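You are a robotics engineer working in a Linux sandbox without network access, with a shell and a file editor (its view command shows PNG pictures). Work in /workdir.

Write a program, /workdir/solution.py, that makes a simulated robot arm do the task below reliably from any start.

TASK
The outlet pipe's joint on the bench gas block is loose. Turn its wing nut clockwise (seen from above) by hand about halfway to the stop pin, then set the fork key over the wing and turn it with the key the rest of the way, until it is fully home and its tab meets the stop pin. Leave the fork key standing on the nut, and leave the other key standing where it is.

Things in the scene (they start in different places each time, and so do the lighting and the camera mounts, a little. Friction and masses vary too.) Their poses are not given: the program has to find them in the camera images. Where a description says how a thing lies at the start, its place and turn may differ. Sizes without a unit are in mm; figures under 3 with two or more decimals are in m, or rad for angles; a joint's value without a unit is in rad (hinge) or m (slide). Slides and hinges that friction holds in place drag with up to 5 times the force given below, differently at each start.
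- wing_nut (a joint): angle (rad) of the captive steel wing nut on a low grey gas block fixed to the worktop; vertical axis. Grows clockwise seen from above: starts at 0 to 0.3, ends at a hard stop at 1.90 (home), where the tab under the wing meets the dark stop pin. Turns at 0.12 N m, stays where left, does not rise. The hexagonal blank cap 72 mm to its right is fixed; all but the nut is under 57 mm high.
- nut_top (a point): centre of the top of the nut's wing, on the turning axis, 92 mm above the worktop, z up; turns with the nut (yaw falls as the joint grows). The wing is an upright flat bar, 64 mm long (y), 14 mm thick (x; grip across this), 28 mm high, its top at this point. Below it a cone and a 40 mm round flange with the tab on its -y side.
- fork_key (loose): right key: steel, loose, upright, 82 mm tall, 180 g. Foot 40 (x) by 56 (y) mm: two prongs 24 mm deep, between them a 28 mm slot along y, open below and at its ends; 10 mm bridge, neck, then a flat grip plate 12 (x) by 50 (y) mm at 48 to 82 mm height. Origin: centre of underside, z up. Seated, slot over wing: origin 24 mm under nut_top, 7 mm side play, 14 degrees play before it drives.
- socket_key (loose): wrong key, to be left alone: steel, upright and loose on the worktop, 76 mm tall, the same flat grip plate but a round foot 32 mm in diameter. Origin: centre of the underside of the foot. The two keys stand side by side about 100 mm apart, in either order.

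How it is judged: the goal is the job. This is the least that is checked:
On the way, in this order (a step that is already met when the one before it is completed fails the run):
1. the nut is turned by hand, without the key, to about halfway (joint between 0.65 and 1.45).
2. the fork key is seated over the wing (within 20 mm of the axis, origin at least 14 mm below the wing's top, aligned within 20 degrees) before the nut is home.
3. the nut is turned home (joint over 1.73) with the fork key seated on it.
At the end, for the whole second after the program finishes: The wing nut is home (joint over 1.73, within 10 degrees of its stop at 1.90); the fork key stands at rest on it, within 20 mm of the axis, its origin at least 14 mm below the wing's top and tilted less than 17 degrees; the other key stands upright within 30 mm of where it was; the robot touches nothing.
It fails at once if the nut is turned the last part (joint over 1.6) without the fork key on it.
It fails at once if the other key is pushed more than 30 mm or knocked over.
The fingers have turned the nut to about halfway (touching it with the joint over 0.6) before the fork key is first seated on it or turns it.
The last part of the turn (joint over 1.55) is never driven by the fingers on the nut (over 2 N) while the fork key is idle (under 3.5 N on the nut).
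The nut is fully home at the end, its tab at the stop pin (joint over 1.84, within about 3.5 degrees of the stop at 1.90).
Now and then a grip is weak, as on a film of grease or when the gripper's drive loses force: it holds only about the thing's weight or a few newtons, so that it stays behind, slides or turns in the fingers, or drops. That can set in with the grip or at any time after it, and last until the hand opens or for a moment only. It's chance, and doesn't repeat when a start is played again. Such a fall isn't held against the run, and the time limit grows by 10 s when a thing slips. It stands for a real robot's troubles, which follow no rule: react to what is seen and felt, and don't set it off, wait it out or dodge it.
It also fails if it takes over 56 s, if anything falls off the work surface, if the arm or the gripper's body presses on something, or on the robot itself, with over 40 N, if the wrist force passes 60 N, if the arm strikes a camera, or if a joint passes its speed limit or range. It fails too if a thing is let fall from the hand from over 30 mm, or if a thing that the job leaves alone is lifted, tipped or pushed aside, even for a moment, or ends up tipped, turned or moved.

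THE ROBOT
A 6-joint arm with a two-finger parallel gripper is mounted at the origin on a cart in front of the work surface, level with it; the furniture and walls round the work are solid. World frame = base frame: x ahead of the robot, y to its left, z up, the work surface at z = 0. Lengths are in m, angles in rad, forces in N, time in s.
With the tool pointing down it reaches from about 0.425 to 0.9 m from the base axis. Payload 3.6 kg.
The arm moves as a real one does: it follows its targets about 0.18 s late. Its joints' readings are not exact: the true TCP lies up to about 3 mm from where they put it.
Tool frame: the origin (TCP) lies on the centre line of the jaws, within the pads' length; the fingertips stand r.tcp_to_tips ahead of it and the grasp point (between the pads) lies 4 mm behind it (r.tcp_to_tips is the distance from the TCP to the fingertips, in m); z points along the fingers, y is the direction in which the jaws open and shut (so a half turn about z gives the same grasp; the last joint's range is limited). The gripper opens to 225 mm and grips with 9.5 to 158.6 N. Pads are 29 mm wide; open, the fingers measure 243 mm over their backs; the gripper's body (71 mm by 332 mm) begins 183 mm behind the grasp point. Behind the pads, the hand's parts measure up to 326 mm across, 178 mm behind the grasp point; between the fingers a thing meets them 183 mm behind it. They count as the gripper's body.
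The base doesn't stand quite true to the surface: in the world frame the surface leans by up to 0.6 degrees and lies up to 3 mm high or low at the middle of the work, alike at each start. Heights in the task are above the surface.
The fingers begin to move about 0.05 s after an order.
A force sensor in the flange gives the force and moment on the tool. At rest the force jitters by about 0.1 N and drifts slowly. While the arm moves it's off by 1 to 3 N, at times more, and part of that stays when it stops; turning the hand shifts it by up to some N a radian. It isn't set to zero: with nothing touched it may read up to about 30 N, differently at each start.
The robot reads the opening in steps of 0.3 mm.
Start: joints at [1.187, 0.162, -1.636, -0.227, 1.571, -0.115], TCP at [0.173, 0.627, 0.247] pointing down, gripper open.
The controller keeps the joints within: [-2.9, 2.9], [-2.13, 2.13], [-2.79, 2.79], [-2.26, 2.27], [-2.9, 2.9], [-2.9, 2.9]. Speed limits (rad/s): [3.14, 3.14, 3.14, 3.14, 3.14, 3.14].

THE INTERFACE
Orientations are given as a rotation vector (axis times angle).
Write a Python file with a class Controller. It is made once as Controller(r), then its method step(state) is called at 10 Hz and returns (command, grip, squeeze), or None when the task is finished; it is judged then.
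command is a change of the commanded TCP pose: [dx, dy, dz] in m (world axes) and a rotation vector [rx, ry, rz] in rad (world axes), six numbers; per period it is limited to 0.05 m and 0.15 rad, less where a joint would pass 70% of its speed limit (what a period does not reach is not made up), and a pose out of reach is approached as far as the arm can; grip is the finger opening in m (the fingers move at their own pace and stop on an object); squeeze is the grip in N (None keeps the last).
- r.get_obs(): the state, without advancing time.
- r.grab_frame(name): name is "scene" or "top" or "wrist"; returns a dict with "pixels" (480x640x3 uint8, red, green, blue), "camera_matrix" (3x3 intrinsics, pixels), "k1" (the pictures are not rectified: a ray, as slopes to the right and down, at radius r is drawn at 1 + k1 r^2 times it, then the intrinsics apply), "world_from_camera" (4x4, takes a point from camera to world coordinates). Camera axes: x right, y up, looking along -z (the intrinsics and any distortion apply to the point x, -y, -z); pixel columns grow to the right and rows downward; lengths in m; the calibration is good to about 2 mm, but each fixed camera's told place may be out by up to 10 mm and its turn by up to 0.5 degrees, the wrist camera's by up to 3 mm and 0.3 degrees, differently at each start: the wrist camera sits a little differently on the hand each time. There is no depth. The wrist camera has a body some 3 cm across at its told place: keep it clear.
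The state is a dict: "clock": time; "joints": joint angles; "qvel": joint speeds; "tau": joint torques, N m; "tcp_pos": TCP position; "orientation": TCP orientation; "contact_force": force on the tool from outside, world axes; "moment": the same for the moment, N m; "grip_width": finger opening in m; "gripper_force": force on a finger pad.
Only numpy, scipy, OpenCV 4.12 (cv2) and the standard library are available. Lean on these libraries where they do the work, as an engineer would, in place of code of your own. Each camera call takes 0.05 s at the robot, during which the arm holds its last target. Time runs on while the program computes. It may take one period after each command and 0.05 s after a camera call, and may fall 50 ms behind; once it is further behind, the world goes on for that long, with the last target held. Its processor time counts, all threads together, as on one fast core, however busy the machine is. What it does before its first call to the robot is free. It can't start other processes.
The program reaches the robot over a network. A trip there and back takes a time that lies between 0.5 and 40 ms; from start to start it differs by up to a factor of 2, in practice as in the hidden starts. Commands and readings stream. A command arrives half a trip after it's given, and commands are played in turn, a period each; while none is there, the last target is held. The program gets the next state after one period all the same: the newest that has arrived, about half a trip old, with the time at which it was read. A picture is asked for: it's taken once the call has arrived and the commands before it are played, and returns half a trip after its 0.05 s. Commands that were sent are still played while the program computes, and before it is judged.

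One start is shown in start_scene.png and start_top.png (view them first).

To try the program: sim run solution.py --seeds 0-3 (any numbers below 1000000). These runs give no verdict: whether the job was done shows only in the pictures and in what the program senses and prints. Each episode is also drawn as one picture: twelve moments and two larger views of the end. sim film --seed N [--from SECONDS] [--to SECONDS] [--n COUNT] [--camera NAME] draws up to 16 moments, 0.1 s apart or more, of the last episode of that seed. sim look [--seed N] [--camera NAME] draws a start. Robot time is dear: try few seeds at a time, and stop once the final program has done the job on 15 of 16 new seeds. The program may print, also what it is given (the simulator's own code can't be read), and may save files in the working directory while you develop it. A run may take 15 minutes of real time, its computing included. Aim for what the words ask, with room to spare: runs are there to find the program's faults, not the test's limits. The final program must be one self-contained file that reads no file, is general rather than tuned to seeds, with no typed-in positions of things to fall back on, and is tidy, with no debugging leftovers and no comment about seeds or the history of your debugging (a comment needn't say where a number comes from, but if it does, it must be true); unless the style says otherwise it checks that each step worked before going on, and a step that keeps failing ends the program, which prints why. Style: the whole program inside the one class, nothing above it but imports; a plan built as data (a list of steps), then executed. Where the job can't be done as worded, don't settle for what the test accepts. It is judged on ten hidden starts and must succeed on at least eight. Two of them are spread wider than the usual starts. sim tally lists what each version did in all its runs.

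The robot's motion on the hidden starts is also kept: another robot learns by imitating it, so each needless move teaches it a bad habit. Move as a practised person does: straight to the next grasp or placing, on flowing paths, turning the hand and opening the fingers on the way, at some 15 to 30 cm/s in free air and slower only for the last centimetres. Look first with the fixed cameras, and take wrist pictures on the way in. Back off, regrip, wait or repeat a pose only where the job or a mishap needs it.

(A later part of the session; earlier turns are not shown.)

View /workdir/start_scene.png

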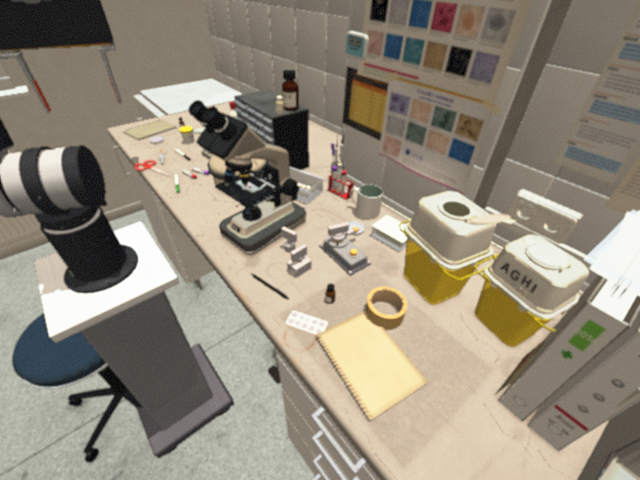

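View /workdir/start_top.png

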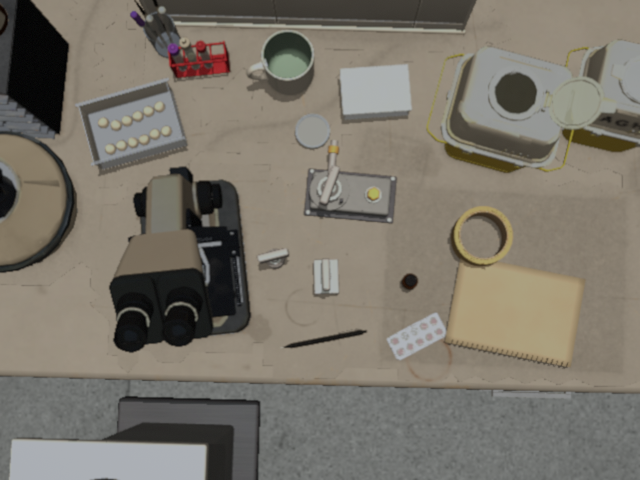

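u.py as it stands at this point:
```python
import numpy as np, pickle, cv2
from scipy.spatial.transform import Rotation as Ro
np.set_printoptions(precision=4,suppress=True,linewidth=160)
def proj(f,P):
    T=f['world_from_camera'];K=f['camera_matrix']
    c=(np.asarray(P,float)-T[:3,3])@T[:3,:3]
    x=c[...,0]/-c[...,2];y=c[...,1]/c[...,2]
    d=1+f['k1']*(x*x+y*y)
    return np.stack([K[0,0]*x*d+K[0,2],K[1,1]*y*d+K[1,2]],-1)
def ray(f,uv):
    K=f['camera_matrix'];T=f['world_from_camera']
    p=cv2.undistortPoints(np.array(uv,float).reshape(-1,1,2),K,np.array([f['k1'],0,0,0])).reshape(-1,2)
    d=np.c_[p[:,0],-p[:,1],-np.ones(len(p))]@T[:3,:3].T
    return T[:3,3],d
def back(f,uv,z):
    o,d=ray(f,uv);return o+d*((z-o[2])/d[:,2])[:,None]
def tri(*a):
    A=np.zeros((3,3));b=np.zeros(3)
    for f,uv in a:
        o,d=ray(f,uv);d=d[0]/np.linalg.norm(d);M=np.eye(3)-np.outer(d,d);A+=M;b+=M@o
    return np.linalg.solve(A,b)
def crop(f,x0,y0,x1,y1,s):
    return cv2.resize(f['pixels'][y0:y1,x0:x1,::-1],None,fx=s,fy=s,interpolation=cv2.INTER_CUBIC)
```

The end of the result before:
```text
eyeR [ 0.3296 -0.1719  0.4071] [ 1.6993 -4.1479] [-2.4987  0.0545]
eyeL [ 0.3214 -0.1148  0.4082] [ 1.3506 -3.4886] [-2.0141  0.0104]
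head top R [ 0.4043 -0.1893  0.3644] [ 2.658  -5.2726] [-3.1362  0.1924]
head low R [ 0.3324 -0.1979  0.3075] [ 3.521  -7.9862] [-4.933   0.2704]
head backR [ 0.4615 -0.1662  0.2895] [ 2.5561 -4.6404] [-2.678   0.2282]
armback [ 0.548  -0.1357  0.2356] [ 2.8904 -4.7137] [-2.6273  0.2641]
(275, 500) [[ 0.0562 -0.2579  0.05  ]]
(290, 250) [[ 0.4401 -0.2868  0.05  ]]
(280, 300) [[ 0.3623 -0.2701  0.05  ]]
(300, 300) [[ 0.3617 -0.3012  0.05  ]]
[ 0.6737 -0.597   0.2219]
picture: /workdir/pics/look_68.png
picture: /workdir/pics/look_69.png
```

```bash
cd /workdir; python -c "
from u import *
I=[]
for i in range(100,160):
  a=cv2.imread(f'L/t{i}.png')[90:400,190:490].astype(np.float32)
  a=np.log(cv2.GaussianBlur(a,(0,0),.8)+4); c=a[...,2]-a[...,0]; c=np.median(c)-c
  I.append(np.clip(80+c*700,0,255).astype(np.uint8))
cv2.imwrite('m0.png',np.vstack([np.hstack(I[30+j*6:30+j*6+6]) for j in range(5)]))
"
```

View /workdir/m0.png

View /workdir/pics/look_69.png

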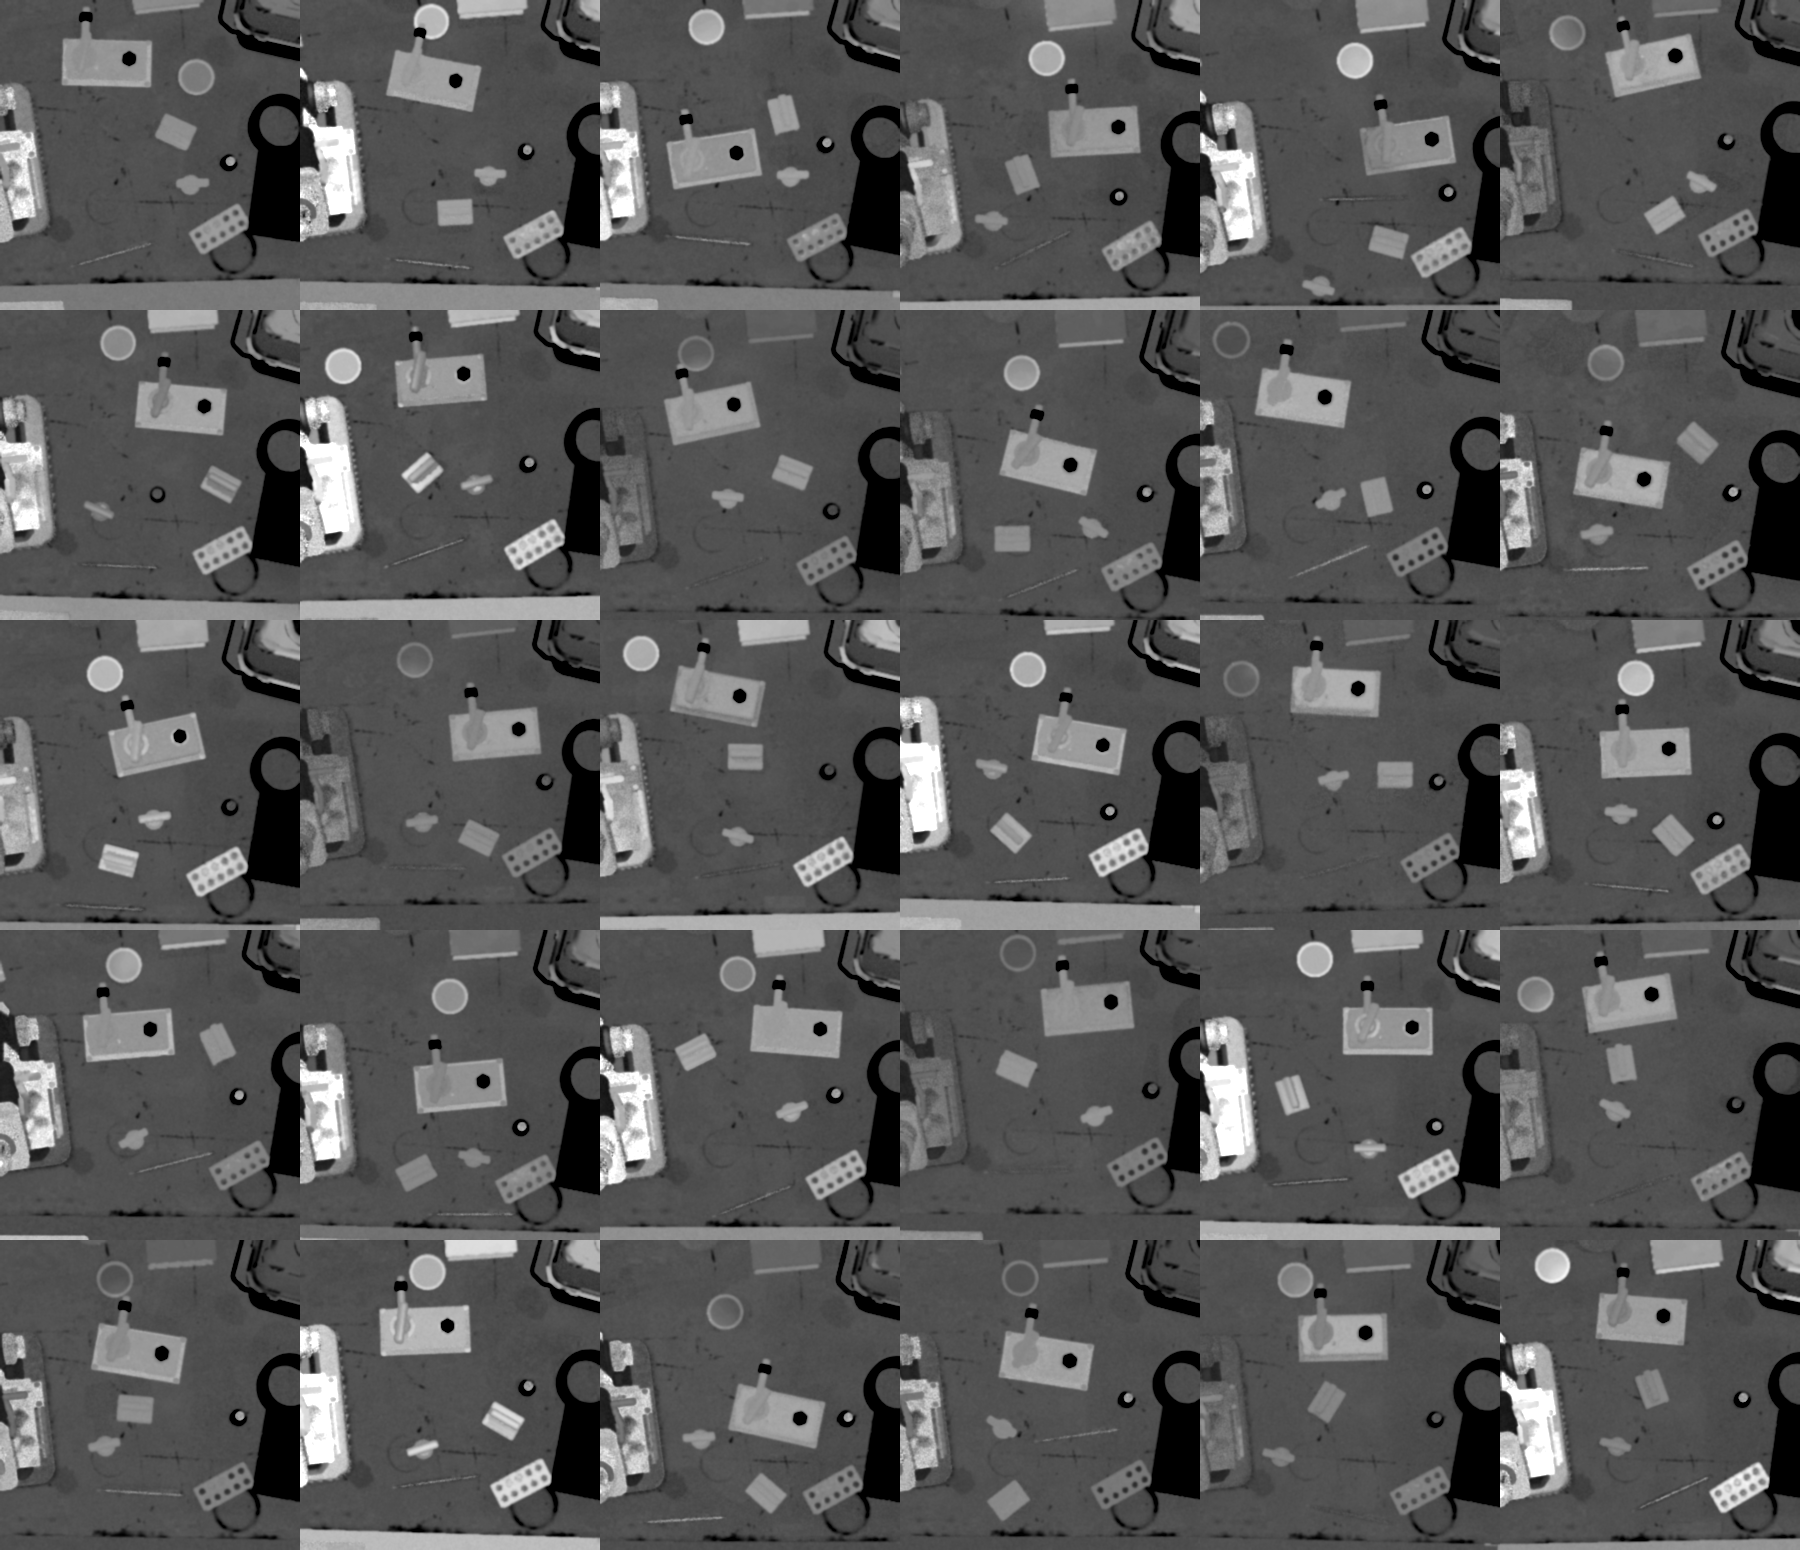

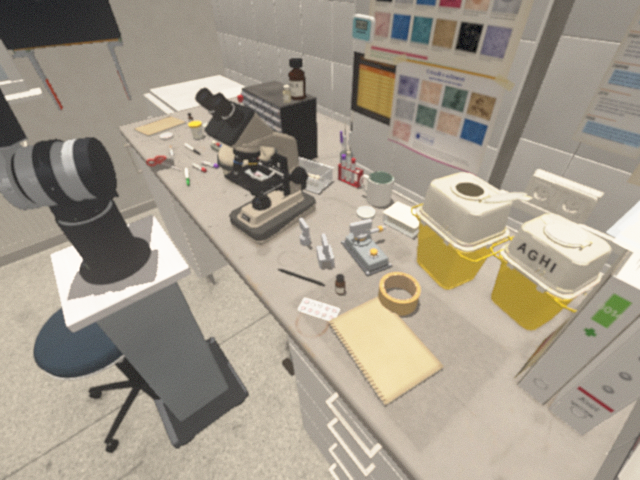

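```bash
cd /workdir; python -c "
from u import *
st,F=pickle.load(open('d/s0.pkl','rb'))
f=F['top'];print(back(f,[[351,161.6]],.092),back(f,[[383,261]],.082))"
cat > p1.py <<'E'
import numpy as np, pickle
from scipy.spatial.transform import Rotation as Ro
class Controller:
    def __init__(s,r):
        s.r=r; s.g=None; s.log=[]; s.fr=[]; s.grip=.225
    def R(s,yaw): return Ro.from_euler('z',yaw)*Ro.from_euler('x',np.pi)
    def go(s,fn,T,snap=()):
        n=int(T*10)
        for i in range(1,n+1):
            u=i/n;u=u*u*(3-2*u)
            p,y=fn(u); R=s.R(y)
            d=np.r_[p-s.p,(R*s.Rc.inv()).as_rotvec()]; s.p=p;s.Rc=R;s.y=y
            if i in snap: s.snap()
            yield d
    def lin(s,p,y,T,snap=()):
        p0,y0=s.p,s.y;p=np.array(p)
        yield from s.go(lambda u:(p0+(p-p0)*u,y0+(y-y0)*u),T,snap)
    def snap(s,n='wrist'):
        f=s.r.grab_frame(n);f['st']=s.st;f['name']=n;s.fr.append(f)
    def wait(s,n=4):
        for _ in range(n): yield np.zeros(6)
    def main(s):
        s.p=np.array(s.st['tcp_pos']);s.Rc=Ro.from_rotvec(s.st['orientation']);s.y=1.302
        s.snap('top');s.grip=.07
        yield from s.lin([.155,.56,.46],1.3,1.2)
        yield from s.go(lambda u:(np.array([.58*np.cos(1.3-1.9*u),.58*np.sin(1.3-1.9*u),.46]),1.3-1.3*u),4.5,(14,18,21,24,27,30,33,36))
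        yield from s.wait();s.snap();s.snap('scene')
        yield from s.lin([.55,-.39,.28],0,1.3,(7,));yield from s.wait();s.snap()
        yield from s.lin([.56,-.385,.14],0,1.2,(6,));yield from s.wait();s.snap();s.snap('scene');s.snap('top')
        yield from s.lin([.56,-.385,.14],-1.0,1.2);yield from s.wait();s.snap()
        yield from s.lin([.41,-.43,.2],-1.8,1.4);yield from s.wait();s.snap()
        yield from s.lin([.41,-.43,.12],-1.8,.8);yield from s.wait();s.snap()
        yield from s.lin([.41,-.43,.14],-.3,1.6);yield from s.wait();s.snap()
    def step(s,st):
        s.st=st
        if s.g is None: s.g=s.main()
        d=next(s.g,None)
        s.log.append((st,s.p))
        if d is None:
            pickle.dump((s.log,s.fr),open('/workdir/d/e0.pkl','wb'));return None
        return d,s.grip,30
E
sim run p1.py --seeds 0; python -c "
from u import *
L,F=pickle.load(open('d/e0.pkl','rb'))
I=[f['pixels'][...,::-1] for f in F[1:]];print(len(I))
I+=[I[0]*0]*(24-len(I))
cv2.imwrite('m0.png',np.vstack([np.hstack(I[j*3:j*3+3]) for j in range(3)]))
cv2.imwrite('m1.png',np.vstack([np.hstack(I[9+j*3:9+j*3+3]) for j in range(4)]))
for st,p in L[::4]: print(round(st['clock'],2),st['tcp_pos'],p,st['joints'],st['contact_force'],st['grip_width'])
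"
```

View /workdir/m0.png

View /workdir/m1.png

```text
[[ 0.5705 -0.384   0.092 ]] [[ 0.4182 -0.43    0.082 ]]
seed 0: ran (18.67 s)
  peaks (forces smoothed over 0.04 s; joint_speed as a share of its limit): {'wrist_N': 4.39, 'joint_speed': 0.44}
seed 0 drawn, picture: /workdir/pics/film_3_0.png
1 run
20
0.0 [0.1725 0.6264 0.2461] [0.1722 0.6251 0.2503] [ 1.1867  0.1618 -1.6363 -0.2264  1.5708 -0.1154] [  6.8455  13.2329 -22.17  ] 0.224924
0.46 [0.1699 0.62   0.266 ] [0.1659 0.6014 0.3265] [ 1.1867  0.1375 -1.6054 -0.1703  1.5708 -0.1153] [  6.9142  14.026  -23.2687] 0.18559
0.86 [0.1624 0.5938 0.3567] [0.1577 0.5704 0.4266] [ 1.182   0.0621 -1.4274  0.0812  1.5708 -0.1173] [  7.2976  11.5722 -22.2572] 0.131852
1.26 [0.1553 0.5669 0.4433] [0.1567 0.5584 0.46  ] [ 1.1758  0.038  -1.1964  0.3348  1.5708 -0.1228] [  5.881   12.9183 -20.2196] 0.077837
1.66 [0.1636 0.557  0.4598] [0.1912 0.5476 0.46  ] [ 1.1559  0.0366 -1.1458  0.3879  1.5708 -0.1331] [  6.1573  13.7364 -21.5518] 0.070081
2.06 [0.2103 0.5408 0.4604] [0.2618 0.5175 0.46  ] [ 1.0707  0.0362 -1.1447  0.3891  1.5708 -0.1606] [  6.536   13.8162 -21.7931] 0.070081
2.46 [0.2883 0.5036 0.4604] [0.3533 0.46   0.46  ] [ 0.9217  0.0362 -1.1447  0.389   1.5708 -0.2076] [  7.0247  13.9116 -22.7192] 0.070081
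2.92 [0.383  0.4359 0.4604] [0.4468 0.3698 0.46  ] [ 0.7207  0.0362 -1.1447  0.389   1.5708 -0.271 ] [ 10.0876  13.7353 -22.3586] 0.070081
3.38 [0.4732 0.3359 0.4604] [0.5235 0.2496 0.46  ] [ 0.4881  0.0362 -1.1446  0.3891  1.5709 -0.3444] [  9.4145  12.8108 -23.0592] 0.070081
3.91 [0.5459 0.1969 0.4605] [0.5693 0.1109 0.46  ] [ 0.2169  0.0361 -1.1446  0.389   1.5708 -0.4298] [ 12.3163  12.024  -22.809 ] 0.070081
4.38 [0.5768 0.0637 0.4604] [ 0.5793 -0.0291  0.46  ] [-0.0193  0.0362 -1.1447  0.389   1.5708 -0.5046] [ 10.6731  13.5573 -21.8737] 0.070081
4.84 [ 0.5762 -0.0689  0.4604] [ 0.5595 -0.1529  0.46  ] [-0.2482  0.0362 -1.1447  0.3891  1.5708 -0.5769] [ 12.9376   8.7047 -22.1215] 0.070081
5.38 [ 0.5467 -0.1945  0.4604] [ 0.5245 -0.2477  0.46  ] [-0.471   0.0362 -1.1447  0.3891  1.5708 -0.6471] [ 13.1146   8.4887 -21.8557] 0.070081
5.78 [ 0.5146 -0.2682  0.4604] [ 0.4921 -0.3069  0.46  ] [-0.6096  0.0362 -1.1447  0.3891  1.5708 -0.691 ] [ 13.3467   5.1268 -21.6122] 0.070081
6.17 [ 0.4866 -0.3159  0.461 ] [ 0.4787 -0.3275  0.46  ] [-0.7051  0.0352 -1.1447  0.389   1.5708 -0.7215] [ 12.3503   5.4755 -20.744 ] 0.070081
6.58 [ 0.4788 -0.327   0.4608] [ 0.4787 -0.3275  0.46  ] [-0.7286  0.0352 -1.1446  0.3899  1.5708 -0.7291] [ 13.1145   6.2991 -21.9038] 0.070081
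7.11 [ 0.4807 -0.3292  0.4572] [ 0.4948 -0.3416  0.4194] [-0.7292  0.0352 -1.158   0.3737  1.5708 -0.7292] [ 12.4374   7.3879 -19.8214] 0.070081
7.57 [ 0.5059 -0.3517  0.3941] [ 0.5265 -0.3694  0.3394] [-0.7292  0.0699 -1.3134  0.1818  1.5708 -0.7292] [ 13.0456   7.0743 -22.9839] 0.070081
7.97 [ 0.5341 -0.3768  0.3245] [ 0.5488 -0.3889  0.283 ] [-0.7291  0.1436 -1.4333 -0.0125  1.5708 -0.7292] [ 13.3468   6.1667 -22.1142] 0.070081
8.37 [ 0.5489 -0.3897  0.2843] [ 0.55 -0.39  0.28] [-0.7292  0.1979 -1.4823 -0.1125  1.5715 -0.7293] [ 13.1107   5.2109 -22.5854] 0.070081
8.83 [ 0.5498 -0.3905  0.2795] [ 0.5516 -0.3892  0.2581] [-0.7291  0.2033 -1.4886 -0.1227  1.5715 -0.7292] [ 12.958    6.3755 -20.9957] 0.070081
9.3 [ 0.553  -0.3883  0.2333] [ 0.5562 -0.3869  0.1927] [-0.7235  0.2278 -1.5922 -0.2485  1.5716 -0.7256] [ 12.6889   5.8875 -22.3945] 0.070081
9.7 [ 0.5575 -0.3863  0.1748] [ 0.5598 -0.3851  0.1428] [-0.7169  0.2774 -1.7064 -0.4132  1.5716 -0.7189] [ 13.578    6.4618 -22.5315] 0.070081
10.1 [ 0.5599 -0.3848  0.1418] [ 0.56  -0.385  0.14 ] [-0.7129  0.3141 -1.7621 -0.5058  1.5716 -0.7135] [ 13.4519   6.3424 -22.053 ] 0.070081
10.69 [ 0.5602 -0.3847  0.1406] [ 0.56  -0.385  0.14 ] [-0.7125  0.3157 -1.7643 -0.5102  1.5716 -0.7016] [ 13.759    5.8871 -21.0033] 0.070081
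11.09 [ 0.5602 -0.3845  0.1405] [ 0.56  -0.385  0.14 ] [-0.7123  0.3157 -1.7645 -0.5102  1.5716 -0.4273] [ 13.2507   2.6583 -21.8868] 0.070081
11.49 [ 0.5602 -0.3844  0.1404] [ 0.56  -0.385  0.14 ] [-0.7121  0.3157 -1.7646 -0.5101  1.5716  0.0372] [ 11.1914   1.0097 -23.4547] 0.070081
11.89 [ 0.5603 -0.3843  0.1404] [ 0.56  -0.385  0.14 ] [-0.712   0.3157 -1.7645 -0.5101  1.5716  0.2761] [ 10.6588  -1.3976 -22.0685] 0.070081
12.36 [ 0.5599 -0.384   0.1399] [ 0.5423 -0.3903  0.1471] [-0.712   0.3157 -1.7655 -0.5102  1.5716  0.2929] [ 10.515   -0.6031 -21.6543] 0.070081
12.76 [ 0.5301 -0.3942  0.1523] [ 0.485  -0.4075  0.17  ] [-0.7533  0.2613 -1.8033 -0.4966  1.5716  0.4199] [  9.1538  -1.3489 -21.8376] 0.070081
13.16 [ 0.4701 -0.4129  0.1768] [ 0.4277 -0.4247  0.1929] [-0.841   0.1589 -1.8561 -0.4474  1.5716  0.6524] [  7.4156  -2.4228 -21.0746] 0.070081
13.56 [ 0.4221 -0.4274  0.1962] [ 0.41 -0.43  0.2 ] [-0.917   0.0836 -1.8823 -0.3983  1.5715  0.8325] [  4.0367  -2.4764 -21.8659] 0.070081
13.96 [ 0.4107 -0.4297  0.2002] [ 0.41   -0.43    0.1966] [-0.9338  0.0671 -1.8859 -0.383   1.5703  0.8651] [  3.6213  -2.2468 -21.4853] 0.070081
14.43 [ 0.41   -0.4295  0.1868] [ 0.41   -0.43    0.1453] [-0.9345  0.0768 -1.9199 -0.4297  1.5701  0.8655] [  3.8121  -2.5219 -20.8703] 0.070081
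14.82 [ 0.4097 -0.4291  0.1349] [ 0.41 -0.43  0.12] [-0.9344  0.1407 -2.0166 -0.5879  1.57    0.8656] [  3.1516  -2.0524 -22.7079] 0.070081
15.22 [ 0.4101 -0.4297  0.1212] [ 0.41   -0.43    0.1202] [-0.9345  0.1627 -2.0378 -0.6309  1.5701  0.8656] [  3.9445  -2.3217 -21.3454] 0.070081
15.69 [ 0.4101 -0.4297  0.1207] [ 0.41   -0.43    0.1246] [-0.9345  0.1637 -2.0381 -0.6317  1.5701  0.7817] [  5.299   -2.7465 -22.1187] 0.070081
16.09 [ 0.4078 -0.4265  0.1191] [ 0.41   -0.43    0.1319] [-0.9344  0.1622 -2.0372 -0.6193  1.57    0.3712] [  8.8408  -1.5458 -22.2323] 0.070081
16.49 [ 0.4076 -0.4269  0.1262] [ 0.41   -0.43    0.1382] [-0.9351  0.1518 -2.0249 -0.5967  1.5701 -0.1689] [ 11.4746   0.7394 -22.317 ] 0.070081
16.89 [ 0.4075 -0.4271  0.1314] [ 0.41 -0.43  0.14] [-0.9354  0.1444 -2.0156 -0.5801  1.57   -0.5586] [ 13.9763   2.8077 -22.0512] 0.070081
17.29 [ 0.4091 -0.4293  0.1381] [ 0.41 -0.43  0.14] [-0.9354  0.1372 -2.007  -0.5713  1.57   -0.6326] [ 12.8374   3.5886 -22.1886] 0.070081
```

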